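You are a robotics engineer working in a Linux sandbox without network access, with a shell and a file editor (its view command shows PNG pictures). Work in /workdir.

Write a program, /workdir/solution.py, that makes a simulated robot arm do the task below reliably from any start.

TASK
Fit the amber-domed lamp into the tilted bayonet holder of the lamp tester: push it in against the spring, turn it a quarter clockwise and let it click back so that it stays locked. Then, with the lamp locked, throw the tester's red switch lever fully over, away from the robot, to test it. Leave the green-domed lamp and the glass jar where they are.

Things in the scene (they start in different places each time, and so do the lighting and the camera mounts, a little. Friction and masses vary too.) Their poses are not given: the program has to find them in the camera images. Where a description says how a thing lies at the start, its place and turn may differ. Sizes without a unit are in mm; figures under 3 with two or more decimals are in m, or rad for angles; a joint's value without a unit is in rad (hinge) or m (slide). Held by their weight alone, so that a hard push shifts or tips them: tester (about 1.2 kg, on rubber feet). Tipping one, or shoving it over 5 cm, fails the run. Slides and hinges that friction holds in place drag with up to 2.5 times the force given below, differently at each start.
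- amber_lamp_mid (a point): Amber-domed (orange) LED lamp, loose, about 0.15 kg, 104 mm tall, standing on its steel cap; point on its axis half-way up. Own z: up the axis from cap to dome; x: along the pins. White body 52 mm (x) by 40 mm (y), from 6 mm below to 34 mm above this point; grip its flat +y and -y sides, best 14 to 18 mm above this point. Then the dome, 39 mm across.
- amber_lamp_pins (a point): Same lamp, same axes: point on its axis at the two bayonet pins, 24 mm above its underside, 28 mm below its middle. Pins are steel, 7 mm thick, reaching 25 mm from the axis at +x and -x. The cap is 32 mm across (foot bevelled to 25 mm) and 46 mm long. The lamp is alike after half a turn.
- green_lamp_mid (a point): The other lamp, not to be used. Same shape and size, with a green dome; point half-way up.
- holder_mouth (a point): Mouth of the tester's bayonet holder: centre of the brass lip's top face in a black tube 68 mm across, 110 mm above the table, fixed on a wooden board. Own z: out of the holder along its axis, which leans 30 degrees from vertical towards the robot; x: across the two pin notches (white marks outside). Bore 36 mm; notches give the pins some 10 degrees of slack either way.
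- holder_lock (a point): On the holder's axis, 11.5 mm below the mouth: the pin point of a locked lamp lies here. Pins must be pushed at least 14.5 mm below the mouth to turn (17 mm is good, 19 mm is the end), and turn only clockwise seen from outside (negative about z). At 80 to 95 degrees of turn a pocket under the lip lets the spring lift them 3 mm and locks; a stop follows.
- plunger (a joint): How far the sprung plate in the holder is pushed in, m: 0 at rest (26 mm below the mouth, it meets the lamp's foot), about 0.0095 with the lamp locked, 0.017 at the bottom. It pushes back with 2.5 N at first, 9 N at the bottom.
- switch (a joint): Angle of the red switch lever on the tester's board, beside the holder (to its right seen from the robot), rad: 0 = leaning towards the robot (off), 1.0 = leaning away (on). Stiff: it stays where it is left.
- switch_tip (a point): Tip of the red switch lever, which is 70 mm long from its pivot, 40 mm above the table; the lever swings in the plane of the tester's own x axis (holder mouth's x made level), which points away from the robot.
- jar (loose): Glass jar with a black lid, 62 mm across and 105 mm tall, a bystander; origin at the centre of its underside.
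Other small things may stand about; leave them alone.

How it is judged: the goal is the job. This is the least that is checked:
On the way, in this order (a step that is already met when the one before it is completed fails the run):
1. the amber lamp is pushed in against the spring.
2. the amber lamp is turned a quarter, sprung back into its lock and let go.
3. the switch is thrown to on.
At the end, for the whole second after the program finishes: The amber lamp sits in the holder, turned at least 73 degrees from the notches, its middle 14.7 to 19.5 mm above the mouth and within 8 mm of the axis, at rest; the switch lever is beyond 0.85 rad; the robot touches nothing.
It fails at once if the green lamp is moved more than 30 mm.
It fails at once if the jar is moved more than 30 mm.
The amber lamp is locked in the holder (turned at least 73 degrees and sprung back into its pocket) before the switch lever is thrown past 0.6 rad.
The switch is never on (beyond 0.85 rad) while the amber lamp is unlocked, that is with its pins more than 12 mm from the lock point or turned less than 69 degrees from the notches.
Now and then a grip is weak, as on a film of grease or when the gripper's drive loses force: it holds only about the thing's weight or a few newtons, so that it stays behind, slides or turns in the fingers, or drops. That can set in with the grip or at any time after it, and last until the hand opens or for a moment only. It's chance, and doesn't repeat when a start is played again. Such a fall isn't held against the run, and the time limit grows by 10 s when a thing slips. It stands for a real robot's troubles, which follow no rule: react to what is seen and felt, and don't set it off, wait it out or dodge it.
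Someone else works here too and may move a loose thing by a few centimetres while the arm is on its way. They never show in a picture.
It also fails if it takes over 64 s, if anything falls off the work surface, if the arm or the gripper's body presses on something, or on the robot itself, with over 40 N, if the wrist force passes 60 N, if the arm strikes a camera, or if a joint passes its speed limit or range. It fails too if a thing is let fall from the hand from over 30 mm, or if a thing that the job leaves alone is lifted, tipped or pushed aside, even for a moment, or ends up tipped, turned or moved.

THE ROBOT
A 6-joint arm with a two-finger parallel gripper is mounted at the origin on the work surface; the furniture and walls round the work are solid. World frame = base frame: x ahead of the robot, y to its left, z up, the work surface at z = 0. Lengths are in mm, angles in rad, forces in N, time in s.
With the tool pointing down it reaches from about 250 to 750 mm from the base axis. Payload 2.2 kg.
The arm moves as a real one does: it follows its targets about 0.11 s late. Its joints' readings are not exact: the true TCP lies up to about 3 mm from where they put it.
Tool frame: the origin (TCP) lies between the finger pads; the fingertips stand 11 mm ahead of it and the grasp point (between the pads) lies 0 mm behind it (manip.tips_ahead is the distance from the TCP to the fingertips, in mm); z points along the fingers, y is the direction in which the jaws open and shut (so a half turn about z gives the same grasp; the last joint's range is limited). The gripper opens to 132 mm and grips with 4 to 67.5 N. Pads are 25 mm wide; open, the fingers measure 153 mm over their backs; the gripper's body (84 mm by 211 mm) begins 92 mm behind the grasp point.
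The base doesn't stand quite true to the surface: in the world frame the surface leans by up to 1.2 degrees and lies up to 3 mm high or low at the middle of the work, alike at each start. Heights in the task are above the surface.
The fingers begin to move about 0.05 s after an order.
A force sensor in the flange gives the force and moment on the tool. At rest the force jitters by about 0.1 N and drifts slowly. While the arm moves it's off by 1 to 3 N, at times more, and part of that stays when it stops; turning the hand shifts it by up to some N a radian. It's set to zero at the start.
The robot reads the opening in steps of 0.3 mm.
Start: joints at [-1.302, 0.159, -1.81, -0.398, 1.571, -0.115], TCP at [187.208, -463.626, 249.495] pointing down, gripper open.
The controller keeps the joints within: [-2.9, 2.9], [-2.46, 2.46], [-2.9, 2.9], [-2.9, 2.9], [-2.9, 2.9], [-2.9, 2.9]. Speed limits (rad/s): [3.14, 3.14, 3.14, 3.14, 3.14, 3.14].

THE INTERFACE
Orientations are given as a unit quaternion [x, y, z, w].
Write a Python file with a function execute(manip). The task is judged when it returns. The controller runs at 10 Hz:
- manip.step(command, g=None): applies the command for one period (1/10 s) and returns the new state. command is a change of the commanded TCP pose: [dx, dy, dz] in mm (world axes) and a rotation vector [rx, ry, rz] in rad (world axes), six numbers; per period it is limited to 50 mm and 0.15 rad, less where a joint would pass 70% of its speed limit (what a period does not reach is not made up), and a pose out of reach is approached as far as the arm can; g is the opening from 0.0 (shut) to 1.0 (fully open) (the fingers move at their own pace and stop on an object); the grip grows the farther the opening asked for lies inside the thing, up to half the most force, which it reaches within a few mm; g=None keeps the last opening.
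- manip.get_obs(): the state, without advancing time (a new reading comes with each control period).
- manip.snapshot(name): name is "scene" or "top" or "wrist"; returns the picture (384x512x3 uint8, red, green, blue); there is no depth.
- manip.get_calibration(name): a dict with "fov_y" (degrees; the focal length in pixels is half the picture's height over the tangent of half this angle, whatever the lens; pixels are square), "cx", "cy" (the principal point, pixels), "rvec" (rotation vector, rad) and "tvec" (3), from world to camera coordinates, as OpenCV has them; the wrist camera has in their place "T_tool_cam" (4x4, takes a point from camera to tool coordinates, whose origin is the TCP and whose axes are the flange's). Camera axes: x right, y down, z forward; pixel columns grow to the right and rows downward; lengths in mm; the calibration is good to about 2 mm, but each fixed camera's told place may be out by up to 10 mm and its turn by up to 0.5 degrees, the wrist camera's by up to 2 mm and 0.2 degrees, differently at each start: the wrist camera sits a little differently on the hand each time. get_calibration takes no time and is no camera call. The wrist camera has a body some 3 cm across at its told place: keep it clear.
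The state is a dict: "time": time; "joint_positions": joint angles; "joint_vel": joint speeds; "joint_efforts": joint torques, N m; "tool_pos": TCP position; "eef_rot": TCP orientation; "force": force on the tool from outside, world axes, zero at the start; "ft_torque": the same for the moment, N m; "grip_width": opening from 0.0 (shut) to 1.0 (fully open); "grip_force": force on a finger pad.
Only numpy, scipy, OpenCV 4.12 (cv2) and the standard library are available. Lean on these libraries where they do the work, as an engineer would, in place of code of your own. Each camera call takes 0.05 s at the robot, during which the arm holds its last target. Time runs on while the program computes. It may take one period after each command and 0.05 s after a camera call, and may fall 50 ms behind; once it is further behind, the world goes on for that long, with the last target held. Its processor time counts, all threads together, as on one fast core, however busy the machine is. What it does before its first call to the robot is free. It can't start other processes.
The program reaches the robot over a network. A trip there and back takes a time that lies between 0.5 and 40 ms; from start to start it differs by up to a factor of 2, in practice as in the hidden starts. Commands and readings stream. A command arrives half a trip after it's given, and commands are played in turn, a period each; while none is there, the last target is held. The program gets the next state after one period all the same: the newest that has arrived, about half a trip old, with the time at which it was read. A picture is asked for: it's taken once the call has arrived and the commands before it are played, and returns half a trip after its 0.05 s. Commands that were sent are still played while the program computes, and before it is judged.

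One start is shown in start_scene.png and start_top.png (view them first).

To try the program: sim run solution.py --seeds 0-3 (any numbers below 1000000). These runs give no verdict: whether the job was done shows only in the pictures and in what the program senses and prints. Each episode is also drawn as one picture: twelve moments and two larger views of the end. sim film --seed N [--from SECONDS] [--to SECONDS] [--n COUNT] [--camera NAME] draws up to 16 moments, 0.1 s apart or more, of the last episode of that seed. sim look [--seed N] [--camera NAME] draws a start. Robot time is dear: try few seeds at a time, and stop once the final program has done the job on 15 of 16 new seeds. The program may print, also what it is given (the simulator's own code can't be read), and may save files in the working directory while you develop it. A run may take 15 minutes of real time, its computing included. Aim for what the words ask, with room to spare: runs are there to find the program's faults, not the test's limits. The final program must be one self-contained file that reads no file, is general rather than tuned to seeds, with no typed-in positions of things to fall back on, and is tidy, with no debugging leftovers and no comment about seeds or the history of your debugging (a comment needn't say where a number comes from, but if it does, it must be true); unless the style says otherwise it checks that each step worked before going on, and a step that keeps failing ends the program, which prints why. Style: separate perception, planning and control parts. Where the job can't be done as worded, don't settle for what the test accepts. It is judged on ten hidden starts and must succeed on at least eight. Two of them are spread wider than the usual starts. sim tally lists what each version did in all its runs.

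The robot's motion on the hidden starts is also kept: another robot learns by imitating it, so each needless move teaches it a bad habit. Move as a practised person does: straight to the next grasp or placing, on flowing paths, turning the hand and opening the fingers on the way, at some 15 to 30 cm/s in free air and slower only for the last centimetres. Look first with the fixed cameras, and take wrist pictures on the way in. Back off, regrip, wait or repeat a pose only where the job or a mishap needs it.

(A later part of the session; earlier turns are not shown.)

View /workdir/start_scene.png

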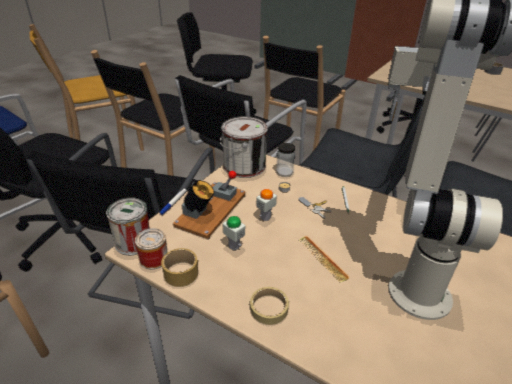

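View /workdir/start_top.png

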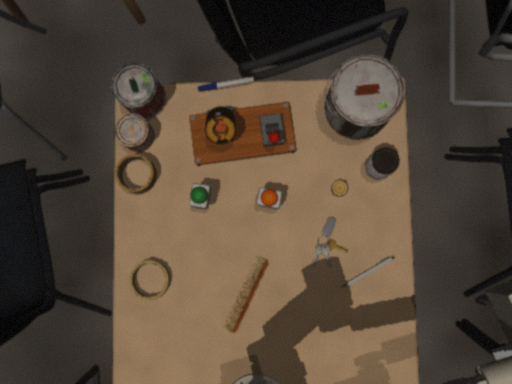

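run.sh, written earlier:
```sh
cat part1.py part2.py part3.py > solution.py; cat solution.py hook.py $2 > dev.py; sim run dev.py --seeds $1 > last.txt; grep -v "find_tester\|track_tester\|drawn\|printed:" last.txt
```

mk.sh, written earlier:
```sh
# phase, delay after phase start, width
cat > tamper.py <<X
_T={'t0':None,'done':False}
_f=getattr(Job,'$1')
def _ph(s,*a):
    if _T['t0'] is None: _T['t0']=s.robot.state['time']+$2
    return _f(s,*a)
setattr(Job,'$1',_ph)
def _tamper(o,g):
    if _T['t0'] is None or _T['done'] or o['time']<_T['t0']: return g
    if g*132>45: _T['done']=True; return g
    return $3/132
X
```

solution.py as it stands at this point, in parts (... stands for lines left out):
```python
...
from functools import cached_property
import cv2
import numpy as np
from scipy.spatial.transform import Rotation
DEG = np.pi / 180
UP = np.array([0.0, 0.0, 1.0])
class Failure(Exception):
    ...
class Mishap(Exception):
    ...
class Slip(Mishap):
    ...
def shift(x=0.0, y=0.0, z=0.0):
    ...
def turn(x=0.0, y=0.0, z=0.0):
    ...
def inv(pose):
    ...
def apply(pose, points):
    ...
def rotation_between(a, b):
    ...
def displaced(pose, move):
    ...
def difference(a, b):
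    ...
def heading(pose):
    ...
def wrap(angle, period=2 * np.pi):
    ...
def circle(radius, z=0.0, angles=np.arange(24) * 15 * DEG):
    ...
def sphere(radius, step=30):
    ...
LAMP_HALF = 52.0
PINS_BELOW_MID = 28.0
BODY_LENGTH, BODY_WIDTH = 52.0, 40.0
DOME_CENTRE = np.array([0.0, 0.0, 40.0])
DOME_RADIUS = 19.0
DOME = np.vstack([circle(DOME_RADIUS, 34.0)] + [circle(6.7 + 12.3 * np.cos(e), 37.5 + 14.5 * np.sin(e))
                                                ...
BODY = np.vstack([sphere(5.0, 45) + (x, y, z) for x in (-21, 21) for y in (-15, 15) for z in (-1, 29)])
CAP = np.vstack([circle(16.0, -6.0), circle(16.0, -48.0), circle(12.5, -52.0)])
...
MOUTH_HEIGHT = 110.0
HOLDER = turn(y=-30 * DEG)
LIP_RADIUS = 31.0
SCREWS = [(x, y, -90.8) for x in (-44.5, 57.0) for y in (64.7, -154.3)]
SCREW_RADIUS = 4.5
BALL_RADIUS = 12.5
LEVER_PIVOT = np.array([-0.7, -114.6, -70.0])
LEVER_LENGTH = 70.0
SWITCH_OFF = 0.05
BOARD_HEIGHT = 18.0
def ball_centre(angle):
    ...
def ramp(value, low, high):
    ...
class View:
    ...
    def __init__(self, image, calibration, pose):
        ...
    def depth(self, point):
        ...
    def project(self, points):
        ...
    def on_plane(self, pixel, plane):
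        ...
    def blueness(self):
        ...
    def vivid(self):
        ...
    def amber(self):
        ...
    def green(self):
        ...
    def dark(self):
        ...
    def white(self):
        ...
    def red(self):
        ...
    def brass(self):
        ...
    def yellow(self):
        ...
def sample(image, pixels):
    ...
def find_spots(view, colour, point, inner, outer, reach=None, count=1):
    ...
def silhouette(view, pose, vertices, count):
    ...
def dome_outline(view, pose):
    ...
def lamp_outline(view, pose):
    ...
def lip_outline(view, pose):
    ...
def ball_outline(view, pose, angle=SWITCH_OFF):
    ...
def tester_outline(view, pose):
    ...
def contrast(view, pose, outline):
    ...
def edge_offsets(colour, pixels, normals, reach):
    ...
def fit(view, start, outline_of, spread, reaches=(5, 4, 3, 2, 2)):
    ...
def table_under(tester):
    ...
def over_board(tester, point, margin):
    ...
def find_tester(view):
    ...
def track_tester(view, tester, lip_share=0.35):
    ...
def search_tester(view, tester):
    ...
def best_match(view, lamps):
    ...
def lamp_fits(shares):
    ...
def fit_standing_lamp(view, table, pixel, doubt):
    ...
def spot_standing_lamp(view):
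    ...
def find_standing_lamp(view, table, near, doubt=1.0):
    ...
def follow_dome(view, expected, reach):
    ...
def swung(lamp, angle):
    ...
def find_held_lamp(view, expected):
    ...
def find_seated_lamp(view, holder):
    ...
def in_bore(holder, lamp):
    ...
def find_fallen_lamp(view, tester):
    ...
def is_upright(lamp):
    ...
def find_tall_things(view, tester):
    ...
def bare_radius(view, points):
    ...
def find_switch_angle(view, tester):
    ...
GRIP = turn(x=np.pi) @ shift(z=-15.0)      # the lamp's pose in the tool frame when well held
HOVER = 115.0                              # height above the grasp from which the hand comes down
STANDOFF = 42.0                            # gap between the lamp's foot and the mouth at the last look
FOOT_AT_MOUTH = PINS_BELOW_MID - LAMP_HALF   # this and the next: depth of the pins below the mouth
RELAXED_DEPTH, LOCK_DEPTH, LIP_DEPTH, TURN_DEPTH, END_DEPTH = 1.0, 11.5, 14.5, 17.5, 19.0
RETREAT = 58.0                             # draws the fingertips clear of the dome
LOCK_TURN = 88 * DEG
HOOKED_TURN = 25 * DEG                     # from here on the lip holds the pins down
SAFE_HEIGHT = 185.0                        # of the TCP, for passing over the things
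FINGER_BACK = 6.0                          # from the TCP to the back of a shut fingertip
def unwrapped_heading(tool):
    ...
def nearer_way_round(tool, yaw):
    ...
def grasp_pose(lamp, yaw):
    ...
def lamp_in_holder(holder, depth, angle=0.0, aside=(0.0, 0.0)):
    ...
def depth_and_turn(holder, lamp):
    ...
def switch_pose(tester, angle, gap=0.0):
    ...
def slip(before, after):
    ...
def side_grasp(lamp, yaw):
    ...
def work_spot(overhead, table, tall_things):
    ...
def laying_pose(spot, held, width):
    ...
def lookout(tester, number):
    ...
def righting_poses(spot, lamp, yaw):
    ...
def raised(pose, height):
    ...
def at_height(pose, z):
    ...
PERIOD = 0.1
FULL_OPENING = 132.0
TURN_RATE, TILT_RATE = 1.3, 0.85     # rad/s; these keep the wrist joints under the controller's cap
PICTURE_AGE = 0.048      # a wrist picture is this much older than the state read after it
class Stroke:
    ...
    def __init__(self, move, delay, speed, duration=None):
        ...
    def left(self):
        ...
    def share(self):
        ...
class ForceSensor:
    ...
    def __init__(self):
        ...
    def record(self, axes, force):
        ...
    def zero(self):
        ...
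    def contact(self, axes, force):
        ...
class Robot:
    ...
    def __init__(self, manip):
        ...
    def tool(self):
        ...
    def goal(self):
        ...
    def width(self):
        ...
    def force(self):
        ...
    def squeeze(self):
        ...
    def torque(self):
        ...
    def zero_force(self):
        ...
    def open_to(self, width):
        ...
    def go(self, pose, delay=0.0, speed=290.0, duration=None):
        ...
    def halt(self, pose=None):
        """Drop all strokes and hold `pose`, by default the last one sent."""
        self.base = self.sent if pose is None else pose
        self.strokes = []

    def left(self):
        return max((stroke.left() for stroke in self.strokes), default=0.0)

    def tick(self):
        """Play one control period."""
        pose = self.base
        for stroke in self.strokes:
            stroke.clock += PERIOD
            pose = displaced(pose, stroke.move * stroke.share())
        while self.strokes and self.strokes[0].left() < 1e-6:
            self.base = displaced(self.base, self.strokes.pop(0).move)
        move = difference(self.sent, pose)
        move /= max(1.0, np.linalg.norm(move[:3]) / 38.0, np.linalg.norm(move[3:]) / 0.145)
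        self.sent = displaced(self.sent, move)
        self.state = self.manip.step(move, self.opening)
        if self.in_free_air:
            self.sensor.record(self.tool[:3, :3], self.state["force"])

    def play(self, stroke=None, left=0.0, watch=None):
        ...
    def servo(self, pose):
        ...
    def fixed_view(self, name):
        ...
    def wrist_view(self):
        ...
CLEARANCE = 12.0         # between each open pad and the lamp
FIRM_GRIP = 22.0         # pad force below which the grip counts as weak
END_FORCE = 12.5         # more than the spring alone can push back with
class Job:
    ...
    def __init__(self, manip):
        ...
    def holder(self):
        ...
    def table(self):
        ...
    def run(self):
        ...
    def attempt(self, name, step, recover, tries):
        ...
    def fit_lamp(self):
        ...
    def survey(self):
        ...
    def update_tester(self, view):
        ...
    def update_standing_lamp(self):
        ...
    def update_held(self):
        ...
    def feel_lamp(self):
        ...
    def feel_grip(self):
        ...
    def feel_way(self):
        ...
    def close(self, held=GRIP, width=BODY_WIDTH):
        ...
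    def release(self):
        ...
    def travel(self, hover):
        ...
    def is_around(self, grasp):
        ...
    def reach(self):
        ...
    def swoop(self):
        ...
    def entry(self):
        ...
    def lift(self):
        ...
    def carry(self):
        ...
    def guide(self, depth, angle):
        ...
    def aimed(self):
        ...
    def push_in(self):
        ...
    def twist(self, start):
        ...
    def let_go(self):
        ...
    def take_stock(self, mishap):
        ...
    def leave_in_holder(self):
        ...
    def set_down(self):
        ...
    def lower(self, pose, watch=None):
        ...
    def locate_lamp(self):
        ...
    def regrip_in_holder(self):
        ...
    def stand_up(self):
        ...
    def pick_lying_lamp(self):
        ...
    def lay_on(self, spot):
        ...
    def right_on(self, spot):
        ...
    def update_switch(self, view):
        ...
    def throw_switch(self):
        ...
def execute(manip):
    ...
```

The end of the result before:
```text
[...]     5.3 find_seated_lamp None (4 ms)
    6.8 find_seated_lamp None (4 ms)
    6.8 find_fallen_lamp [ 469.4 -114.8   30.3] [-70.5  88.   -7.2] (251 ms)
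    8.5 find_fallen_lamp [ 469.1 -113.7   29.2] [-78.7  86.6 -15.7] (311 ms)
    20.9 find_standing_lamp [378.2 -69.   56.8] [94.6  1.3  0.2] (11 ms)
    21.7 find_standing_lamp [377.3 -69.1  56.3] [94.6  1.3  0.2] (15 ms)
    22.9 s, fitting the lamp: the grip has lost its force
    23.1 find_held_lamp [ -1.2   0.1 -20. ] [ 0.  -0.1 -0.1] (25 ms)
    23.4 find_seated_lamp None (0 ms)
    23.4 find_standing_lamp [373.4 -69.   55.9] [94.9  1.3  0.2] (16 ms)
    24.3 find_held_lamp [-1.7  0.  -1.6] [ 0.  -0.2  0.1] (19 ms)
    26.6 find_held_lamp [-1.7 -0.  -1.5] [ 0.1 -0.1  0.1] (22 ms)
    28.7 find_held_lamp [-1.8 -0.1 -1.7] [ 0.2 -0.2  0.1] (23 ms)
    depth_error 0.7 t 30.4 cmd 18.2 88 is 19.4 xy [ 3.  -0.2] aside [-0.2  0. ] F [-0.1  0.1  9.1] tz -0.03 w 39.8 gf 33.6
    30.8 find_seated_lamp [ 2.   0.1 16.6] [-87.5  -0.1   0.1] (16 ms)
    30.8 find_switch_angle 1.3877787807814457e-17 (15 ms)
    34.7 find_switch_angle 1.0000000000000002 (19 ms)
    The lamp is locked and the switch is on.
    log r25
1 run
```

```bash
cd /workdir; python3 -m pyflakes solution.py 2>&1 | head; awk 'length>120{print FILENAME": "FNR}' solution.py; wc -l solution.py; for n in $(grep -oP '^\s*def \K\w+|^[A-Z_]+(?= =)' solution.py | sort -u); do [ $(grep -cw $n solution.py) -lt 2 ] && echo unused $n; done; sed -n '/^# -* planning/,$p' solution.py | head -230
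```

```bash
cd /workdir; cat part3.py
```

```text
1252 solution.py
unused execute
# ------------------------------------------------------------------ planning

GRIP = turn(x=np.pi) @ shift(z=-15.0)      # the lamp's pose in the tool frame when well held
HOVER = 115.0                              # height above the grasp from which the hand comes down
STANDOFF = 42.0                            # gap between the lamp's foot and the mouth at the last look
FOOT_AT_MOUTH = PINS_BELOW_MID - LAMP_HALF   # this and the next: depth of the pins below the mouth
RELAXED_DEPTH, LOCK_DEPTH, LIP_DEPTH, TURN_DEPTH, END_DEPTH = 1.0, 11.5, 14.5, 17.5, 19.0
RETREAT = 58.0                             # draws the fingertips clear of the dome
LOCK_TURN = 88 * DEG
HOOKED_TURN = 25 * DEG                     # from here on the lip holds the pins down
SAFE_HEIGHT = 185.0                        # of the TCP, for passing over the things
FINGER_BACK = 6.0                          # from the TCP to the back of a shut fingertip


def unwrapped_heading(tool):
    """The tool's heading, counted so that it jumps only where the camera would face the robot's base."""
    bearing = np.arctan2(tool[1, 3], tool[0, 3])
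    return bearing + wrap(heading(tool) - bearing)


def nearer_way_round(tool, yaw):
    """Of a tool pose and its half turn, which grip alike, the one heading nearer to `yaw`."""
    return min(tool, tool @ turn(z=np.pi), key=lambda pose: abs(wrap(heading(pose) - yaw)))


def grasp_pose(lamp, yaw):
    return nearer_way_round(lamp @ inv(GRIP), yaw)


def lamp_in_holder(holder, depth, angle=0.0, aside=(0.0, 0.0)):
    """Pose of the lamp with its pins `depth` below the mouth, turned clockwise by `angle`."""
    return holder @ shift(*aside, PINS_BELOW_MID - depth) @ turn(z=-angle)


def depth_and_turn(holder, lamp):
    local = inv(holder) @ lamp
    return PINS_BELOW_MID - local[2, 3], wrap(-heading(local) - 45 * DEG, np.pi) + 45 * DEG


def switch_pose(tester, angle, gap=0.0):
    """Tool pose with the back of a shut finger `gap` short of the ball at that switch angle."""
    at = ball_centre(angle) + (-BALL_RADIUS - FINGER_BACK - gap, 0.0, 4.0)
    return tester @ shift(*at) @ turn(z=-np.pi / 2) @ turn(x=np.pi)


def slip(before, after):
    """How far the lamp has slid and swung between two of its poses in the hand."""
    move = difference(before, after)
    return np.linalg.norm(move[:3]), np.linalg.norm(move[3:])


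def side_grasp(lamp, yaw):
    """Tool pose for gripping a lying lamp from above, and the lamp's width between the jaws."""
    flat = abs(lamp[2, 1]) > abs(lamp[2, 0])
    at = apply(lamp, (0, 0, 10.0)) + UP * (15.0 if flat else 10.0)
    along = np.arctan2(lamp[1, 2], lamp[0, 2])
    pose = nearer_way_round(shift(*at) @ turn(z=along) @ turn(x=np.pi), yaw)
    return pose, BODY_LENGTH if flat else BODY_WIDTH


def work_spot(overhead, table, tall_things):
    """Frame on a bare patch of table where the lamp can lie along x, with room for the hand to lean."""
    spots = [table @ shift(*apply(inv(table), (radius * np.cos(a), radius * np.sin(a), 0.0))[:2])
             @ turn(z=a - heading(table) + side * DEG)
             for radius in range(360, 490, 12) for a in np.arange(-28, 29, 2) * DEG
             for side in (-90, -75, 75, 90)]
    footprint, radii = [(-35, 0, 0), (0, 0, 0), (35, 0, 0)], (22, 42, 35)
    bare = (bare_radius(overhead, np.array([apply(spot, footprint) for spot in spots])) - radii).min(axis=1)
    room = [(np.abs(apply(inv(spot), tall_things)[:, :2] - (40, 0)) - (165, 105)).max(axis=1).min() - 30
            for spot in spots]
    return spots[np.argmax(np.minimum(bare, room))]


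def laying_pose(spot, held, width):
    """Tool pose that lays a lamp gripped from above on the spot, dome along its x axis."""
    tool = turn(z=np.pi * (held[0, 2] < 0)) @ turn(x=np.pi)
    height = (BODY_LENGTH + BODY_WIDTH - width) / 2
    return spot @ shift(z=height) @ tool @ shift(*-held[:3, 3])


def lookout(tester, number):
    """Tool poses from which to search for a lost lamp; the later ones clear the fixed cameras' view."""
    x, y, z = ((-130, -30, 150), (-90, -330, 150))[min(number, 1)]
    return tester @ shift(x, y, z) @ turn(x=np.pi)


def righting_poses(spot, lamp, yaw):
    """Tool poses that grip a lamp lying across the spot at a slant, and that stand it upright there.

    The hand leans 45 degrees towards the dome, then swings over to lean 45 degrees the other way.
    """
    along = np.arctan2(lamp[1, 2], lamp[0, 2])
    at = apply(lamp, (0, 0, 14.0)) + UP * 6.0
    grasp = nearer_way_round(shift(*at) @ turn(z=along) @ turn(y=45 * DEG) @ turn(x=np.pi), yaw)
    swing = np.cross(lamp[:3, 2], spot[:3, 2])
    swing *= np.arccos(lamp[:3, 2] @ spot[:3, 2]) / np.linalg.norm(swing)
    upright = displaced(lamp, np.r_[apply(spot, UP * LAMP_HALF) - lamp[:3, 3], swing])
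    return grasp, upright @ inv(lamp) @ grasp, upright


def raised(pose, height):
    return shift(z=height) @ pose


def at_height(pose, z):
    return raised(pose, z - pose[2, 3])


# ------------------------------------------------------------------- control

PERIOD = 0.1
FULL_OPENING = 132.0
TURN_RATE, TILT_RATE = 1.3, 0.85     # rad/s; these keep the wrist joints under the controller's cap
PICTURE_AGE = 0.048      # a wrist picture is this much older than the state read after it


class Stroke:
    """A straight move with a trapezoid speed profile. Strokes that overlap in time add up."""

    def __init__(self, move, delay, speed, duration=None):
        self.move, self.clock = move, -delay
        least = max(np.linalg.norm(move[:3]) / speed, np.linalg.norm(move[3:]) / TURN_RATE,
                    np.linalg.norm(move[3:5]) / TILT_RATE, 0.02)
        self.ramp = min(0.4, np.sqrt(0.4 * least))
        self.duration = least + self.ramp
        if duration is not None:
            self.duration, self.ramp = duration, min(0.4, duration / 2)

    def left(self):
        return max(self.duration - self.clock, 0.0)

    def share(self):
        t = np.clip(self.clock, 0, self.duration)
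        lost = (max(self.ramp - t, 0) ** 2 - max(t - self.duration + self.ramp, 0) ** 2) / (2 * self.ramp)
        return (t - self.ramp / 2 + lost) / (self.duration - self.ramp)


class ForceSensor:
    """Takes out the sensor's offset, one part of which turns with the tool and one does not."""

    def __init__(self):
        self.normal, self.moment = np.eye(6) * 0.02, np.zeros(6)
        self.samples = []
        self.turning, self.fixed = np.zeros(3), np.zeros(3)

    def record(self, axes, force):
        """Note a reading taken while nothing touches the tool."""
        row = np.c_[axes, np.eye(3)]
        self.normal += row.T @ row
        self.moment += row.T @ force
        self.samples = self.samples[-3:] + [(axes, force)]

    def zero(self):
        self.turning = np.linalg.solve(self.normal, self.moment)[:3]
        self.fixed = np.mean([force - axes @ self.turning for axes, force in self.samples], axis=0)

    def contact(self, axes, force):
        return force - axes @ self.turning - self.fixed


class Robot:
    """The arm, the gripper and the cameras."""

    def __init__(self, manip):
        self.manip = manip
        self.state = manip.get_obs()
        self.base = self.sent = self.tool
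        self.strokes = []
        self.camera_error = np.zeros(3)      # true minus told place of the wrist camera, in tool axes
        self.opening = None
        self.in_free_air = True
        self.sensor = ForceSensor()

    @property
    def tool(self):
        pose = shift(*self.state["tool_pos"])
        pose[:3, :3] = Rotation.from_quat(self.state["eef_rot"]).as_matrix()
        return pose

    @property
    def goal(self):
        """Where the tool will be when all strokes have been played."""
        pose = self.base
        for stroke in self.strokes:
            pose = displaced(pose, stroke.move)
        return pose

    @property
    def width(self):
        return self.state["grip_width"] * FULL_OPENING

    @property
    def force(self):
        return self.sensor.contact(self.tool[:3, :3], self.state["force"])

    @property
    def squeeze(self):
        return self.state["grip_force"]

    @property
    def torque(self):
        return self.state["ft_torque"]

    def zero_force(self):
        """Take the present force as none; contact may follow."""
        self.sensor.zero()
        self.in_free_air = False

    def open_to(self, width):
        self.opening = width / FULL_OPENING

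    def go(self, pose, delay=0.0, speed=290.0, duration=None):
        """Add a stroke from the present goal to `pose`."""
        start = self.goal
        yaw = unwrapped_heading(pose) - unwrapped_heading(start)
        if abs(yaw) < 2.4:
            self.strokes.append(Stroke(difference(start, pose), delay, speed, duration))
            return self.strokes[-1]
        # The shortest rotation might take the last joint through its limit, so the turn is spelt out.
        stroke = Stroke(np.r_[pose[:3, 3] - start[:3, 3], UP * yaw], delay, speed, duration)
        self.strokes.append(stroke)
        self.strokes.append(Stroke(difference(self.goal, pose), delay, speed, stroke.duration))
        return stroke

    def halt(self, pose=None):
        """Drop all strokes and hold `pose`, by default the last one sent."""
        self.base = self.sent if pose is None else pose
        self.strokes = []

    def left(self):
```

```text


# ----------------------------------------------------------------------- job

CLEARANCE = 12.0         # between each open pad and the lamp
FIRM_GRIP = 22.0         # pad force below which the grip counts as weak
END_FORCE = 12.5         # more than the spring alone can push back with


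class Job:
    """The steps of the task, and what is known of the scene."""

    def __init__(self, manip):
        self.robot = Robot(manip)
        self.overhead = None         # the first picture from above
        self.surveyed = None         # the tester's pose in that picture
        self.tester = None
        self.tester_seen = False     # whether the wrist camera has confirmed the tester's pose
        self.lamp = None             # the lamp's pose when last seen out of the hand
        self.held = None             # its pose in the tool frame while it is gripped
        self.held_width = BODY_WIDTH
        self.shut = False
        self.weak_readings = 0
        self.switch_angle = SWITCH_OFF
        self.depth_error = 0.0       # seen minus felt depth of the lamp in the holder
        self.aside = np.zeros(2)     # how far the lamp has given way across the bore

    @property
    def holder(self):
        return self.tester @ HOLDER

    @property
    def table(self):
        return table_under(self.tester)

    def run(self):
        self.survey()
        self.attempt("fitting the lamp", self.fit_lamp, self.take_stock, tries=7)
        self.attempt("throwing the switch", self.throw_switch, lambda _: self.robot.halt(), tries=3)

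    def attempt(self, name, step, recover, tries):
        mishap = None
        for _ in range(tries):
            try:
                if mishap:
                    recover(mishap)
                return step()
            except Mishap as error:
                mishap = error
                print(f"{self.robot.state['time']:.1f} s, {name}: {mishap}")
        raise Failure(f"{name} failed {tries} times, last because {mishap}")

    def fit_lamp(self):
        if self.held is not None:
            self.carry()
        elif in_bore(self.holder, self.lamp):
            self.regrip_in_holder()
        else:
            if not is_upright(self.lamp):
                self.stand_up()
            self.reach()
            self.lift()
            self.carry()
        self.twist(self.push_in())
        self.let_go()

    # -- looking

    def survey(self):
        for _ in range(3):
            self.overhead = self.robot.fixed_view("top")
            self.tester, self.lamp = find_tester(self.overhead), spot_standing_lamp(self.overhead)
            if self.tester is not None and self.lamp is not None:
                self.surveyed = self.tester
                return
        raise Failure("the top camera does not show both the tester and the amber lamp")

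    def update_tester(self, view):
        tester = track_tester(view, self.tester) if self.tester_seen else None
        if tester is None:
            tester = search_tester(view, self.tester)
        if tester is not None:
            self.tester, self.tester_seen = tester, True
        return tester is not None

    def update_standing_lamp(self):
        view, _ = self.robot.wrist_view()
        self.update_tester(view)
        on_board = apply(inv(self.table), self.lamp[:3, 3])[2] > LAMP_HALF + BOARD_HEIGHT * 0.7
        ground = self.table @ shift(z=BOARD_HEIGHT * on_board)
        lamp = find_standing_lamp(view, ground, self.lamp, 1.0 if self.tester_seen else 5.0)
        if lamp is not None:
            self.lamp = lamp
        return lamp is not None

    def update_held(self):
        """Measure the lamp's pose in the hand. Returns the picture and how far the lamp slid and swung."""
        view, tool = self.robot.wrist_view()
        lamp = find_held_lamp(view, tool @ self.held)
        if lamp is None:
            raise Slip("the lamp does not show between the fingers")
        before, self.held = self.held, inv(tool) @ lamp
        # The pads centre the lamp, so any offset seen along the jaws is the camera's.
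        self.robot.camera_error[1] -= self.held[1, 3]
        self.held[1, 3] = 0.0
        return view, *slip(before, self.held)

    # -- gripping

    def feel_lamp(self):
        if self.robot.width < self.held_width - 2.5:
            raise Slip("the lamp has left the fingers")

    def feel_grip(self):
        self.feel_lamp()
        self.weak_readings = self.weak_readings + 1 if self.robot.squeeze < FIRM_GRIP else 0
        if self.weak_readings >= 2:
            raise Slip("the grip has lost its force")

    def feel_way(self):
        if np.linalg.norm(self.robot.force) > 12:
            raise Mishap("the hand met something on its way")

    def close(self, held=GRIP, width=BODY_WIDTH):
        robot = self.robot
        robot.open_to(width - 8)
        self.shut = True
        for _ in range(7):
            robot.tick()
            if robot.squeeze > FIRM_GRIP:
                break
        if abs(robot.width - width) > 2.5 or robot.squeeze < FIRM_GRIP:
            raise Slip(f"the fingers closed to {robot.width:.0f} mm with {robot.squeeze:.0f} N")
        self.held, self.held_width, self.weak_readings = held, width, 0

    def release(self):
        self.robot.open_to(max(self.held_width, self.robot.width) + 2 * CLEARANCE)
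        self.held, self.shut = None, False
        self.robot.tick()
        self.robot.tick()

    def travel(self, hover):
        """Start towards a pose above the things, first drawing the hand out if it is among them."""
        robot = self.robot
        robot.in_free_air = True
        rise = min(hover[2, 3], SAFE_HEIGHT) - robot.goal[2, 3]
        if rise < 15:
            return robot.go(hover)
        out = robot.go(robot.goal @ shift(z=-rise / max(-robot.goal[2, 2], 0.7)))
        return robot.go(hover, delay=out.duration - 0.25)

    def is_around(self, grasp):
        """Whether the open hand can go straight to this grasp."""
        local = inv(grasp) @ self.robot.goal
        return abs(local[0, 3]) < 25 and abs(local[1, 3]) < CLEARANCE - 3 and slip(grasp, self.robot.goal)[1] < 0.9

    # -- the lamp

    def reach(self):
        """Go to the standing lamp and grip it."""
        robot = self.robot
        grasp = grasp_pose(self.lamp, heading(robot.goal))
        if self.is_around(grasp):
            robot.open_to(BODY_WIDTH + 2 * CLEARANCE)
            robot.zero_force()
        else:
            grasp = self.swoop()
        robot.go(grasp, speed=220)
        robot.play(watch=self.feel_way)
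        self.close()
        self.held = inv(robot.tool) @ grasp @ GRIP

    def swoop(self):
        """Fly to the lamp and start down on it, aiming by wrist pictures. Returns the grasp pose."""
        robot = self.robot
        yaw = heading(grasp_pose(self.lamp, heading(self.tester)))
        way = self.travel(raised(grasp_pose(self.lamp, yaw), HOVER))
        for left in (0.6, 0.3, 0.0):
            robot.play(way, left)
            if self.update_standing_lamp():
                break
        else:
            raise Mishap("the lamp is not where it was")
        aim = grasp_pose(self.lamp, yaw)
        robot.go(raised(aim, HOVER))
        robot.open_to(BODY_WIDTH + 2 * CLEARANCE)
        robot.play(left=0.3)
        down = robot.go(aim, speed=220)
        robot.play(down, down.duration - 0.4)
        robot.zero_force()
        if not self.update_standing_lamp():
            raise Mishap("the lamp is not where it was")
        grasp = grasp_pose(self.lamp, yaw)
        if np.linalg.norm((grasp - aim)[:2, 3]) > 7 or slip(aim, grasp)[1] > 0.2:
            # The lamp has been moved: get over it again before going lower.
            robot.halt()
            robot.play(robot.go(at_height(grasp, robot.goal[2, 3])), 0.1)
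        return grasp

    def entry(self):
        return lamp_in_holder(self.holder, FOOT_AT_MOUTH - STANDOFF) @ inv(self.held)

    def lift(self):
        """Start the lamp upwards and see that it comes along."""
        robot = self.robot
        robot.in_free_air = True
        up = robot.go(at_height(robot.goal, self.entry()[2, 3]), speed=250)
        robot.play(up, up.duration - 0.3, self.feel_grip)
        _, slid, swing = self.update_held()
        if slid > 6.5 or swing > 8 * DEG:
            raise Slip("the lamp slid as it was lifted")
        robot.play(up, 0.35, self.feel_grip)

    def carry(self):
        """Bring the lamp's foot to the mouth, with a last look at both on the way in."""
        robot = self.robot
        robot.in_free_air = True
        way = robot.go(self.entry())
        robot.play(way, 0.2, self.feel_grip)
        near = robot.go(lamp_in_holder(self.holder, FOOT_AT_MOUTH - 5) @ inv(self.held), speed=70)
        robot.play(near, near.duration - 0.4, self.feel_grip)
        view, _, swing = self.update_held()
        if swing > 4 * DEG or slip(GRIP, self.held)[0] > 15:
            raise Slip("the lamp shifted in the fingers")
        if not self.update_tester(view):
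            raise Mishap("the holder does not show")
        robot.go(lamp_in_holder(self.holder, FOOT_AT_MOUTH - 5) @ inv(self.held), speed=70)
        robot.play(left=0.1, watch=self.feel_grip)
        robot.zero_force()
        self.aside = np.zeros(2)

    def guide(self, depth, angle):
        """One period of moving the lamp in the bore, yielding sideways. Returns the force along the axis."""
        self.robot.servo(lamp_in_holder(self.holder, depth, angle, self.aside) @ inv(self.held))
        self.feel_lamp()
        force = self.holder[:3, :3].T @ self.robot.force
        excess = force[:2] - np.clip(force[:2], -3, 3)
        self.aside = np.clip(self.aside + np.clip(0.12 * excess, -0.8, 0.8), -5, 5)
        return force[2]

    def aimed(self):
        """Depth and turn of the held lamp at the arm's goal."""
        return depth_and_turn(self.holder, self.robot.goal @ self.held)

    def push_in(self):
        """Push against the spring until the end is felt. Returns the angle from which to turn the lamp."""
        depth, angle = self.aimed()
        while depth < END_DEPTH + 7:
            depth += np.clip(0.6 * (END_DEPTH - depth), 1.5, 4.5)
            force = self.guide(depth, angle)
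            self.feel_grip()
            reached = depth_and_turn(self.holder, self.robot.tool @ self.held)[0]
            if force > (END_FORCE if reached > 5 else 9):
                break
        if reached < LIP_DEPTH:
            raise Mishap(f"the lamp was blocked with its pins {reached:.0f} mm deep")
        self.robot.servo(lamp_in_holder(self.holder, reached, angle, self.aside) @ inv(self.held))
        tool = self.robot.tool
        _, _, swing = self.update_held()
        self.depth_error = depth_and_turn(self.holder, tool @ self.held)[0] - END_DEPTH
        if force < END_FORCE or self.depth_error < -3 or swing > 8 * DEG:
            raise Slip("the lamp did not go in to the end")
        return angle

    def twist(self, start):
        axis = self.holder[:3, 2]
        resting = axis @ self.robot.torque
        sweep = Stroke(np.r_[0, 0, 0, 0, 0, LOCK_TURN - start], 0.0, 1.0)
        while sweep.clock < sweep.duration + PERIOD / 2:
            sweep.clock += PERIOD
            angle = start + (LOCK_TURN - start) * sweep.share()
            self.guide(TURN_DEPTH + self.depth_error, angle)
            if angle < HOOKED_TURN:
                self.feel_grip()
            if axis @ self.robot.torque - resting > 0.4 or self.robot.width > BODY_WIDTH + 5:
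                raise Slip(f"the lamp jammed at {angle / DEG:.0f} degrees")

    def let_go(self):
        """Open the hand so that the spring lifts the pins into their pockets, and see that they did."""
        robot = self.robot
        self.release()
        robot.in_free_air = True
        back = robot.go(robot.goal @ shift(z=-RETREAT), speed=200)
        robot.play(back, back.duration - 0.1)
        view, _ = robot.wrist_view()
        lamp = find_seated_lamp(view, self.holder)
        if lamp is None:
            raise Mishap("the lamp does not show in the holder")
        depth, angle = depth_and_turn(self.holder, lamp)
        depth -= self.depth_error
        if angle < 80 * DEG or not LOCK_DEPTH - 4 < depth < LIP_DEPTH - 1:
            raise Mishap(f"the lamp is not locked: {angle / DEG:.0f} degrees, pins {depth:.1f} mm deep")
        self.update_switch(view)

    # -- recovery

    def take_stock(self, mishap):
        """Stop, put the lamp somewhere safe if the grip must be renewed, and find out where it is."""
        robot = self.robot
        robot.halt(robot.tool)
        robot.tick()
        if self.held is not None and robot.width > self.held_width - 2.5:
            view, tool = robot.wrist_view()
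            lamp = find_held_lamp(view, tool @ self.held)
            firm = lamp is not None and slip(tool @ self.held, lamp)[0] < 2.0 and not isinstance(mishap, Slip)
            if lamp is not None:
                self.held = inv(tool) @ lamp
            if firm and abs(self.aimed()[1]) < 0.2:
                robot.play(robot.go(self.entry(), speed=100), 0.1, self.feel_lamp)
                return
            if in_bore(self.holder, tool @ self.held):
                self.leave_in_holder()
            elif lamp is not None or follow_dome(view, tool @ self.held, 45) is not None:
                self.set_down()
        if self.shut:
            self.release()
        self.locate_lamp()

    def leave_in_holder(self):
        """Ease off until the spring cannot throw the lamp, let go, and draw back a little to see it."""
        robot = self.robot
        depth, angle = self.aimed()
        hooked = angle > HOOKED_TURN and depth > LOCK_DEPTH - 3
        if not hooked and depth > RELAXED_DEPTH:
            robot.play(robot.go(robot.goal @ self.held @ turn(z=angle) @ inv(self.held)))
            angle = 0.0
            while depth > RELAXED_DEPTH and self.holder[:3, 2] @ robot.force > 4:
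                depth -= 2.5
                robot.servo(shift(*2.5 * self.holder[:3, 2]) @ robot.goal)
        self.release()
        sag = (0.0, 0.0) if hooked else (-8.0, 0.0)
        robot.play(robot.go(lamp_in_holder(self.holder, depth - 10, angle, sag) @ inv(GRIP), speed=120))

    def set_down(self):
        """Stand the held lamp back where it was picked up."""
        robot = self.robot
        lamp = robot.tool @ self.held
        home = grasp_pose(self.lamp, heading(robot.tool)) @ GRIP
        if np.linalg.norm((lamp - home)[:2, 3]) > 12:
            robot.in_free_air = True
            if np.linalg.norm(lamp[:3, 3] - self.holder[:3, 3]) < LAMP_HALF + 20:
                robot.play(robot.go(robot.goal @ shift(z=-40.0), speed=150), 0.2, self.feel_lamp)
            robot.play(robot.go(raised(home @ inv(GRIP), 155.0), speed=220), 0.25, self.feel_lamp)
            robot.play(robot.go(raised(home @ inv(GRIP), 60.0), speed=220), 0.1, self.feel_lamp)
            self.update_held()
        elif lamp[2, 3] - home[2, 3] < 2.5:
            return
        self.lower(home @ inv(self.held), self.feel_lamp)

    def lower(self, pose, watch=None):
        """Bring the hand down to a pose, feeling for the table over the last centimetres."""
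        robot = self.robot
        height = min(robot.goal[2, 3] - pose[2, 3], 15.0)
        robot.play(robot.go(raised(pose, height), speed=220), 0.1, watch)
        robot.tick()
        robot.zero_force()
        for height in np.r_[np.arange(height - 3, -2, -3), -2, -2]:
            robot.servo(raised(pose, height))
            if robot.force[2] > 6:
                robot.halt(robot.tool)
                break

    def locate_lamp(self):
        robot = self.robot
        robot.in_free_air = True
        for look in range(4):
            robot.tick()
            view, _ = robot.wrist_view()
            self.update_tester(view)
            lamp = find_seated_lamp(view, self.holder)
            if lamp is None and look == 0:
                lamp = find_standing_lamp(view, self.table, robot.tool @ GRIP) if robot.tool[2, 3] < 130 else None
            if lamp is None and look > 0:
                for name in ("wrist", "top", "scene"):
                    lamp = find_fallen_lamp(view if name == "wrist" else robot.fixed_view(name), self.tester)
                    if lamp is not None:
                        break
            if lamp is not None:
                self.lamp = lamp
                return
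            robot.play(self.travel(lookout(self.tester, look)), 0.4)
            robot.open_to(FULL_OPENING)
            robot.play()
        raise Failure("the lamp is nowhere to be seen")

    def regrip_in_holder(self):
        robot = self.robot
        depth, angle = depth_and_turn(self.holder, self.lamp)
        grasp = grasp_pose(self.lamp, heading(self.tester) - angle)
        robot.open_to(BODY_WIDTH + 2 * CLEARANCE)
        if not self.is_around(grasp):
            robot.play(self.travel(grasp @ shift(z=-RETREAT)), 0.1)
        robot.play(robot.go(grasp, speed=120))
        robot.zero_force()
        self.close()
        self.update_held()
        self.aside = np.zeros(2)
        hooked = angle > 12 * DEG and depth > LOCK_DEPTH - 3
        robot.play(robot.go(lamp_in_holder(self.holder, depth, angle * hooked) @ inv(self.held), speed=40))

    def stand_up(self):
        """Take a lying lamp to a bare patch of table, grip it again at a slant and set it on its cap."""
        # The wrist camera is the better calibrated, so the first picture is shifted to agree with it.
        self.overhead.pose = shift(*self.tester[:3, 3] - self.surveyed[:3, 3]) @ self.overhead.pose
        self.surveyed = self.tester
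        spot = work_spot(self.overhead, self.table, find_tall_things(self.overhead, self.tester))
        self.pick_lying_lamp()
        self.lay_on(spot)
        self.right_on(spot)

    def pick_lying_lamp(self):
        robot = self.robot
        grasp, width = side_grasp(self.lamp, heading(self.tester))
        robot.play(self.travel(at_height(grasp, SAFE_HEIGHT)))
        lamp = find_fallen_lamp(robot.wrist_view()[0], self.tester)
        if lamp is None or is_upright(lamp):
            raise Mishap("the lamp does not lie as expected")
        grasp, width = side_grasp(lamp, heading(grasp))
        robot.open_to(width + 2 * CLEARANCE)
        robot.play(robot.go(at_height(grasp, SAFE_HEIGHT)), 0.1)
        self.lower(grasp)
        self.close(inv(grasp) @ shift(z=grasp[2, 3] - robot.tool[2, 3]) @ lamp, width)

    def lay_on(self, spot):
        laid = laying_pose(spot, self.held, self.held_width)
        self.robot.play(self.travel(at_height(laid, SAFE_HEIGHT)), 0.25, self.feel_lamp)
        self.lower(laid, self.feel_lamp)
        self.lamp = laid @ self.held
        self.release()

    def right_on(self, spot):
        robot = self.robot
        grasp, stood, upright = righting_poses(spot, self.lamp, heading(robot.goal))
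        robot.play(robot.go(grasp, speed=120))
        self.close(inv(grasp) @ self.lamp, self.held_width)
        robot.in_free_air = True
        up = robot.go(raised(grasp, 70.0), speed=200)
        robot.play(robot.go(raised(stood, 25.0), delay=up.duration - 0.35), 0.1, self.feel_lamp)
        self.lower(stood, self.feel_lamp)
        self.release()
        self.lamp = upright
        robot.play(robot.go(robot.goal @ shift(z=-50.0)), 0.2)

    # -- the switch

    def update_switch(self, view):
        tester = track_tester(view, self.tester, lip_share=0.0)
        if tester is not None:
            self.tester = tester
        angle = find_switch_angle(view, self.tester)
        if angle is not None:
            self.switch_angle = angle
        return angle is not None

    def throw_switch(self):
        """Push the ball over with the back of the shut fingers, until the lever meets its stop."""
        robot = self.robot
        start = switch_pose(self.tester, self.switch_angle, gap=10.0)
        robot.play(left=0.25)
        over = robot.go(at_height(start, robot.goal[2, 3]))
        robot.go(start, delay=over.duration - 0.35, speed=200)
        robot.play(over, over.duration - 0.3)
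        robot.open_to(0.0)
        robot.play(left=0.1)
        robot.zero_force()
        angle, drags = self.switch_angle - 0.15, []
        while angle < 1.04:
            angle += np.clip(0.4 * (1.0 - angle), 0.025, 0.09)
            robot.servo(switch_pose(self.tester, angle))
            drags.append(-self.tester[:3, 0] @ robot.force)
            if drags[-1] > 20 or angle > 0.95 and drags[-1] > np.median(drags) + 2.5:
                break
        robot.in_free_air = True
        robot.play(robot.go(shift(*self.tester[:3, :3] @ (-20.0, 0.0, 35.0)) @ robot.goal, speed=150))
        view, _ = robot.wrist_view()
        if not self.update_switch(view) or self.switch_angle < 0.93:
            raise Mishap(f"the lever is at {self.switch_angle:.2f} rad")


def execute(manip):
    try:
        Job(manip).run()
        print("The lamp is locked and the switch is on.")
    except Failure as failure:
        print(f"Stopped: {failure}")
```

```bash
cd /workdir; python3 - <<'E'
def rep(s,a,b):
    assert s.count(a)==1,(a,s.count(a));return s.replace(a,b)
def cut(s,a,b,new):
    i=s.index(a);j=s.index(b,i);return s[:i]+new+s[j:]
s=open('part3.py').read()
s=rep(s,"elif lamp is not None or follow_dome(view, tool @ self.held, 45) is not None:","elif lamp is not None or robot.squeeze > 2:")
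s=rep(s,"if not self.update_tester(view):\n            raise","self.update_tester(view)\n        if not self.tester_seen:\n            raise")
s=rep(s,"            self.tester, self.tester_seen = tester, True\n        return tester is not None\n","            self.tester, self.tester_seen = tester, True\n")
s=rep(s,'''        self.depth_error = depth_and_turn(self.holder, tool @ self.held)[0] - END_DEPTH
        if force < END_FORCE or self.depth_error < -3 or swing > 8 * DEG:
            raise Slip("the lamp did not go in to the end")
''','''        error = depth_and_turn(self.holder, tool @ self.held)[0] - END_DEPTH
        if force < END_FORCE or error < -3 or swing > 8 * DEG:
            raise Slip("the lamp did not go in to the end")
        self.depth_error = max(error, -1.0)
''')
s=rep(s,'''        """Ease off until the spring cannot throw the lamp, let go, and draw back a little to see it."""''','''        """Bring the lamp to where it neither falls nor is thrown out, let go, and draw back to see it."""''')
s=rep(s,'''        if not hooked and depth > RELAXED_DEPTH:
''','''        if depth < RELAXED_DEPTH - 5:
            depth = RELAXED_DEPTH - 2
            robot.play(robot.go(lamp_in_holder(self.holder, depth) @ inv(self.held), speed=50))
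        elif not hooked and depth > RELAXED_DEPTH:
''')
s=rep(s,'''            if lamp is None and look == 0:
                lamp = find_standing_lamp(view, self.table, robot.tool @ GRIP) if robot.tool[2, 3] < 130 else None
''','''            if lamp is None and robot.tool[2, 3] < 130:
                lamp = find_standing_lamp(view, self.table, robot.tool @ GRIP)
''')
s=rep(s,"    def locate_lamp(self):\n",'    def locate_lamp(self):\n        """Look for the lamp between the fingers first, then from above and with the fixed cameras."""\n')
s=rep(s,"    def regrip_in_holder(self):\n",'    def regrip_in_holder(self):\n        """Grip the lamp as it sits, sagging or not, and line it up with the bore."""\n')
s=rep(s,"    def twist(self, start):\n",'    def twist(self, start):\n        """Turn the lamp clockwise to the pockets, just off the end of its travel."""\n')
s=rep(s,"    def attempt(self, name, step, recover, tries):\n",'    def attempt(self, name, step, recover, tries):\n        """Run a step; after a mishap, recover and run it again."""\n')
s=rep(s,"    def entry(self):\n",'    def entry(self):\n        """Tool pose that holds the lamp on the holder\'s axis, clear of the mouth."""\n')
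open('part3.py','w').write(s)
s=open('part2.py').read()
s=cut(s,"GRIP = turn","\n\ndef unwrapped",'''GRIP = turn(x=np.pi) @ shift(z=-15.0)    # the lamp's pose in the tool frame when well held
HOVER = 115.0                            # height above the grasp from which the hand comes down
SAFE_HEIGHT = 185.0                      # of the TCP, for passing over the things
STANDOFF = 42.0                          # from the lamp's foot to the mouth where the way in begins
RETREAT = 58.0                           # draws the fingertips clear of the dome
FINGER_BACK = 6.0                        # from the TCP to the back of a shut fingertip
LOCK_TURN = 88 * DEG
HOOKED_TURN = 25 * DEG                   # from here on the lip holds the pins down

# Depths of the pins below the mouth.
FOOT_AT_MOUTH = PINS_BELOW_MID - LAMP_HALF
RELAXED_DEPTH, LOCK_DEPTH, LIP_DEPTH, TURN_DEPTH, END_DEPTH = 1.0, 11.5, 14.5, 17.5, 19.0
''')
s=rep(s,"PICTURE_AGE = 0.048      #","PICTURE_AGE = 0.048                  #")
open('part2.py','w').write(s)
E
bash mk.sh push_in 0.3 39.8; bash run.sh 24-24 tamper.py;  bash mk.sh twist 0.6 40.0; bash run.sh 28-28 tamper.py
```

```text
seed 24: stopped at 39.86 s: the force at the wrist passed 60 N (39.86 s, 1.15 s of it while the program computed)
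  peaks (forces smoothed over 0.04 s; joint_speed as a share of its limit): {'wrist_N': 67.54, 'joint_speed': 0.7}; upsets: ['amber_lamp was moved 35 mm at 2.2 s']
    2.4 find_standing_lamp [404.2 179.6  49.5] [1.074e+02 1.200e+00 1.000e-01] (19 ms)
    3.2 find_standing_lamp [404.9 181.3  49.1] [1.073e+02 1.200e+00 1.000e-01] (14 ms)
    4.5 find_held_lamp [-2.4  1.7 -2.6] [ 0.2 -0.6 -0.2] (22 ms)
    6.7 find_held_lamp [-2.   1.7 -1.9] [ 0.4 -0.8 -0.2] (23 ms)
    7.8 s, fitting the lamp: the grip has lost its force
    8.0 find_held_lamp [-2.7  1.6 -2.5] [ 0.5 -0.2 -0.2] (23 ms)
    9.2 find_seated_lamp [-12.    0.9  26.5] [  0.4 -18.2  -1.7] (23 ms)
    10.3 find_held_lamp [-8.8  1.8 -0.4] [ 0.  -1.2 -0. ] (22 ms)
    12.6 find_held_lamp [-8.7  1.9 -0.6] [ 0.  -1.4 -0. ] (23 ms)
    12.6 s, fitting the lamp: the lamp did not go in to the end
    12.8 find_held_lamp [-8.8  1.8 -0.8] [ 0.  -1.5 -0. ] (21 ms)
    14.2 find_seated_lamp [-15.9  -0.4  28.9] [  1.8 -22.6  -0.6] (31 ms)
    15.5 find_held_lamp [-14.2   2.1   2.6] [-0.1 -1.2 -0. ] (30 ms)
    18.2 find_held_lamp [-14.4   2.    1.9] [-0.1 -1.4 -0. ] (31 ms)
    18.2 s, fitting the lamp: the lamp did not go in to the end
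    18.4 find_held_lamp [-14.3   2.    2.2] [-0.1 -1.3 -0. ] (30 ms)
    20.5 find_held_lamp [-14.4   2.    2. ] [-0.2 -1.6 -0. ] (27 ms)
    22.1 find_seated_lamp None (27 ms)
    24.0 find_seated_lamp None (27 ms)
    24.0 find_fallen_lamp [437.2  88.2  23.2] [-163.9   87.8   14.9] (508 ms)
    25.4 find_fallen_lamp [436.2  88.3  22.3] [-144.1   87.7   34.6] (486 ms)
    38.8 find_standing_lamp [367.8 114.9  50.9] [108.2   1.2   0.3] (15 ms)
    39.6 find_standing_lamp [368.1 115.1  52.1] [108.5   1.2   0.3] (19 ms)
1 run
seed 28: ran (16.3 s, 0.1 s of it while the program computed)
  peaks (forces smoothed over 0.04 s; joint_speed as a share of its limit): {'wrist_N': 16.55, 'joint_speed': 0.53}
    2.7 find_standing_lamp [392.5 257.2  50.8] [46.3  0.6 -0.5] (15 ms)
    3.4 find_standing_lamp [392.5 259.5  50.8] [47.4  0.7 -0.5] (15 ms)
    4.8 find_held_lamp [-1.1  1.2 -5.1] [-0.4 -0.1  0.1] (27 ms)
    6.8 find_held_lamp [-1.3  1.2 -5.2] [-0.7  0.   0.1] (23 ms)
    9.1 find_held_lamp [-1.4  1.2 -5.5] [-0.9  0.1  0.1] (23 ms)
    depth_error 2.9 t 10.8 cmd 20.4 88 is 21.4 xy [3.6 0.4] aside [0. 0.] F [-2.   0.   8.7] tz -0.05 w 40.1 gf 10.4
    11.1 find_seated_lamp [ 0.9  0.8 14.8] [-86.2  -0.7   0.4] (19 ms)
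    11.1 find_switch_angle 0.08000000000000004 (19 ms)
    15.0 find_switch_angle 1.0000000000000002 (19 ms)
    The lamp is locked and the switch is on.
    log r26
1 run
```

```bash
cd /workdir; python3 - <<'E'
def rep(s,a,b):
    assert s.count(a)==1,(a,s.count(a));return s.replace(a,b)
def cut(s,a,b,new):
    i=s.index(a);j=s.index(b,i);return s[:i]+new+s[j:]
s=open('part2.py').read()
s=cut(s,"TURN_RATE, TILT_RATE =","PICTURE_AGE",'''TURN_RATE = 1.3                      # rad/s
JOINT_STEP = 0.18                    # per period; the controller would cut a command short at 0.22
SHOULDER, UPPER_ARM, FOREARM, WRIST, HAND = 247.2, 370.9, 293.3, 167.7, 250.4
''')
s=rep(s,'''np.linalg.norm(move[3:]) / TURN_RATE,
                    np.linalg.norm(move[3:5]) / TILT_RATE, 0.02)''',"np.linalg.norm(move[3:]) / TURN_RATE, 0.02)")
s=rep(s,"class Stroke:",'''def jacobian(joints, tool):
    """The tool's move, in world axes, per radian of each joint."""
    out = np.array([np.cos(joints[0]), np.sin(joints[0]), 0.0])
    across = np.cross(UP, out)
    links = [np.sin(a) * out + np.cos(a) * UP for a in np.cumsum(joints[1:4] * (1, -1, 1))]
    shoulder = SHOULDER * UP
    elbow = shoulder + UPPER_ARM * links[0]
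    wrist = elbow + FOREARM * links[1]
    tcp, along = tool[:3, 3], tool[:3, 2]
    pivots = np.array([shoulder, shoulder, elbow, wrist, tcp - HAND * along, tcp])
    axes = np.array([UP, across, -across, across, links[2], along])
    return np.c_[np.cross(axes, tcp - pivots), axes].T


class Stroke:''').replace("FOREARM, WRIST, HAND = 247.2, 370.9, 293.3, 167.7, 250.4","FOREARM, HAND = 247.2, 370.9, 293.3, 250.4")
s=rep(s,'''    def share(self):
        t = np.clip(self.clock, 0, self.duration)''','''    def share(self, ahead=0.0):
        t = np.clip(self.clock + ahead, 0, self.duration)''')
s=cut(s,"    def tick(self)","        self.sent = displaced(self.sent, move)",'''    def resync(self):
        """With the hand free and at rest: start afresh from its pose if it has not followed the commands."""
        distance, angle = slip(self.sent, self.tool)
        if distance > 8 or angle > 2 * DEG:
            self.base = self.sent = self.tool

    def next_move(self, ahead):
        """The command that plays the strokes on by `ahead` seconds, and by what factor it is too big."""
        pose = self.base
        for stroke in self.strokes:
            pose = displaced(pose, stroke.move * stroke.share(ahead))
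        move = difference(self.sent, pose)
        joints = np.linalg.solve(jacobian(np.asarray(self.state["joint_positions"]), self.tool), move)
        return move, max(1.0, np.linalg.norm(move[:3]) / 38.0, np.linalg.norm(move[3:]) / 0.145,
                         np.abs(joints).max() / JOINT_STEP)

    def tick(self):
        """Play one control period, slowing all strokes alike where the arm could not follow them."""
        ahead = PERIOD / self.next_move(PERIOD)[1]
        move, excess = self.next_move(ahead)
        move /= excess
        for stroke in self.strokes:
            stroke.clock += ahead
        while self.strokes and self.strokes[0].left() < 1e-6:
            self.base = displaced(self.base, self.strokes.pop(0).move)
''')
s=rep(s,'''def switch_pose(''','''def grasp_in_holder(holder, lamp):
    """Tool pose along the holder's axis for gripping a lamp that may sag in the bore, and the lamp in it."""
    angle = depth_and_turn(holder, lamp)[1]
    lamp = grasp_pose(lamp, heading(holder) - angle) @ GRIP
    tool = lamp_in_holder(holder, 0.0, angle) @ inv(GRIP)
    tool[:3, 3] = (lamp @ inv(GRIP))[:3, 3]
    return tool, inv(tool) @ lamp


def switch_pose(''')
open('part2.py','w').write(s)
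s=open('part3.py').read()
s=rep(s,"grasp = grasp_pose(self.lamp, heading(self.tester) - angle)","grasp, held = grasp_in_holder(self.holder, self.lamp)")
s=rep(s,'''        self.close()
        self.update_held()''','''        self.close(held)
        self.update_held()''')
s=rep(s,'''            view, _ = robot.wrist_view()
            self.update_tester(view)
            lamp = find_seated''','''            view, _ = robot.wrist_view()
            robot.resync()
            self.update_tester(view)
            lamp = find_seated''')
open('part3.py','w').write(s)
E
cat part1.py part2.py part3.py > solution.py; python3 - <<'E'
exec(open('solution.py').read());import pickle
S=pickle.load(open('d/r25.pkl','rb'))['steps'];e=[];m=[]
def TP(o):
    M=shift(*o['tool_pos']);M[:3,:3]=Rotation.from_quat(o['eef_rot']).as_matrix();return M
for a,b in zip(S,S[1:]):
    a,b=a[2],b[2];dq=b['joint_positions']-a['joint_positions'];p=np.linalg.solve(jacobian(a['joint_positions'],TP(a)),difference(TP(a),TP(b)));e.append(np.abs(np.abs(p)-np.abs(dq)));m.append(np.abs(dq))
print(np.max(e,0).round(3),np.max(m,0).round(3))
E
bash mk.sh push_in 0.3 39.8; bash run.sh 24-24 tamper.py
```

```text
[0.002 0.008 0.009 0.018 0.003 0.003] [0.119 0.076 0.07  0.171 0.11  0.13 ]
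seed 24: ran (19.0 s)
  peaks (forces smoothed over 0.04 s; joint_speed as a share of its limit): {'wrist_N': 17.48, 'joint_speed': 0.51}; upsets: ['amber_lamp was moved 35 mm at 2.2 s']
    2.4 find_standing_lamp [404.2 179.6  49.5] [1.074e+02 1.200e+00 1.000e-01] (15 ms)
    3.2 find_standing_lamp [404.9 181.3  49.1] [1.073e+02 1.200e+00 1.000e-01] (15 ms)
    4.5 find_held_lamp [-2.4  1.7 -2.6] [ 0.2 -0.6 -0.2] (23 ms)
    6.7 find_held_lamp [-2.   1.7 -1.9] [ 0.4 -0.8 -0.2] (19 ms)
    7.8 s, fitting the lamp: the grip has lost its force
    8.0 find_held_lamp [-2.7  1.6 -2.5] [ 0.5 -0.2 -0.2] (22 ms)
    9.2 find_seated_lamp [-12.    0.9  26.5] [  0.4 -18.2  -1.7] (27 ms)
    9.9 find_held_lamp [ 3.8  1.2 -0.2] [  0.1 -18.   -1.8] (21 ms)
    11.8 find_held_lamp [ 3.7  1.1 -0.4] [  0.3 -18.   -1.8] (21 ms)
    depth_error 2.2 t 13.5 cmd 19.7 88 is 19.0 xy [ 3.5 -1.2] aside [-1.  0.] F [-1.4 -0.3  5.9] tz 0.30 w 39.8 gf 33.5
    13.9 find_seated_lamp [ 3.2 -2.  13. ] [-86.8   0.1  -0.1] (17 ms)
    13.9 find_switch_angle 0.08000000000000004 (15 ms)
    17.7 find_switch_angle 1.0000000000000002 (15 ms)
    The lamp is locked and the switch is on.
    log r27
1 run
```

```bash
cd /workdir; python3 - <<'E'
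def rep(s,a,b):
    assert s.count(a)==1,(a,s.count(a));return s.replace(a,b)
s=open('part2.py').read()
s=rep(s,'''def slip(''','''def squared_up(held):
    """The lamp's pose in the hand as flat pads allow it: centred, and swung only about the jaws' axis."""
    return shift(held[0, 3], 0.0, held[2, 3]) @ turn(y=np.arctan2(-held[0, 2], -held[2, 2])) @ turn(x=np.pi)


def slip(''')
s=rep(s,"return tool, inv(tool) @ lamp","return tool, squared_up(inv(tool) @ lamp)")
open('part2.py','w').write(s)
s=open('part3.py').read()
s=rep(s,'''        before, self.held = self.held, inv(tool) @ lamp
        # The pads centre the lamp, so any offset seen along the jaws is the camera's.
        self.robot.camera_error[1] -= self.held[1, 3]
        self.held[1, 3] = 0.0
''','''        seen = inv(tool) @ lamp
        # The pads centre the lamp, so any offset seen along the jaws is the camera's.
        self.robot.camera_error[1] -= seen[1, 3]
        before, self.held = self.held, squared_up(seen)
''')
s=rep(s,"self.held = inv(robot.tool) @ grasp @ GRIP","self.held = squared_up(inv(robot.tool) @ grasp @ GRIP)")
s=rep(s,"                self.held = inv(tool) @ lamp\n","                self.held = squared_up(inv(tool) @ lamp)\n")
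open('part3.py','w').write(s)
E
cat part1.py part2.py part3.py > solution.py; python3 - <<'E'
exec(open('solution.py').read());import pickle,glob
for sw in (0,.3,-.3):
    h=GRIP@turn(y=sw);print(np.abs(squared_up(h)-h).max().round(6))
for r in range(3,28):
  G=pickle.load(open('d/r%d.pkl'%r,'rb'))
  cs=[x for x in G['calls'] if x[0]=='find_seated_lamp' and x[7] is not None]
  if not cs: continue
  name,n,im,c,pose,a,k,out,t=cs[-1];v=View(im,c,pose);T=track_tester(v,a[0]@inv(HOLDER),0.0)
  print(r,(inv(a[0])@out)[:3,3].round(1),None if T is None else (inv(T@HOLDER)@out)[:3,3].round(1),None if T is None else round(depth_and_turn(T@HOLDER,out)[1]/DEG,1))
E
```

```text
0.0
0.0
0.0
3 [ 1.3 -0.6 16.1] [ 1.3 -0.5 16. ] 88.1
4 [-0.1 -0.1 16.4] [-0.1 -0.1 16. ] 89.2
5 [-1.6  1.6 16. ] [-1.6  1.6 15.8] 87.7
6 [-1.1 -0.6 14.6] [-1.1 -0.7 14.6] 88.5
7 [-1.  -2.6 15.8] [-0.8 -1.2 15.7] 87.5
8 [ 1.3  0.8 16.7] [ 1.1  1.  16.1] 87.2
9 [-0.  -1.3 16.5] [-1.1 -1.2 15.7] 87.8
10 [ 0.3 -0.7 15.3] [-0.2 -0.3 15. ] 87.8
11 [ 2.4  1.  15.9] [ 1.4  0.5 15.7] 87.2
12 [ 2.2  0.8 18.1] [ 0.7 -1.1 17.8] 86.9
13 [ 2.2  0.4 16.2] [ 1.  -0.3 16. ] 87.0
14 [ 1.8  0.3 17. ] [ 1.8  0.6 16.3] 87.5
15 [-0.3 -2.4 15.7] [-0.7 -1.4 15.6] 87.1
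16 [-0.1  0.6 16.3] [ 1.   1.5 16.2] 87.9
17 [-0.8 -0.5 15.9] [-1.9 -0.8 15.3] 87.1
18 [ 1.7  0.2 15.1] [ 1.4  1.1 15. ] 87.9
19 [-12.1   0.9  26. ] [-12.1   0.9  26. ] 0.6
20 [ 2.   0.6 16.1] [ 1.  -0.5 15.9] 87.8
21 [ 0.9  0.6 16.1] [ 1.3  0.8 15.2] 88.0
22 [ 1.5  0.7 17. ] [ 1.2  0.2 16.2] 87.3
23 [-0.2  0.3 16.3] [ 0.3  0.8 15.3] 86.9
24 [ 1.4  1.1 16. ] [ 1.4  0.8 16. ] 87.6
25 [ 2.   0.1 16.6] [ 0.7  0.3 16.3] 87.7
26 [ 0.9  0.8 14.8] [ 0.6  1.4 15.1] 86.0
27 [ 3.2 -2.  13. ] None None
```

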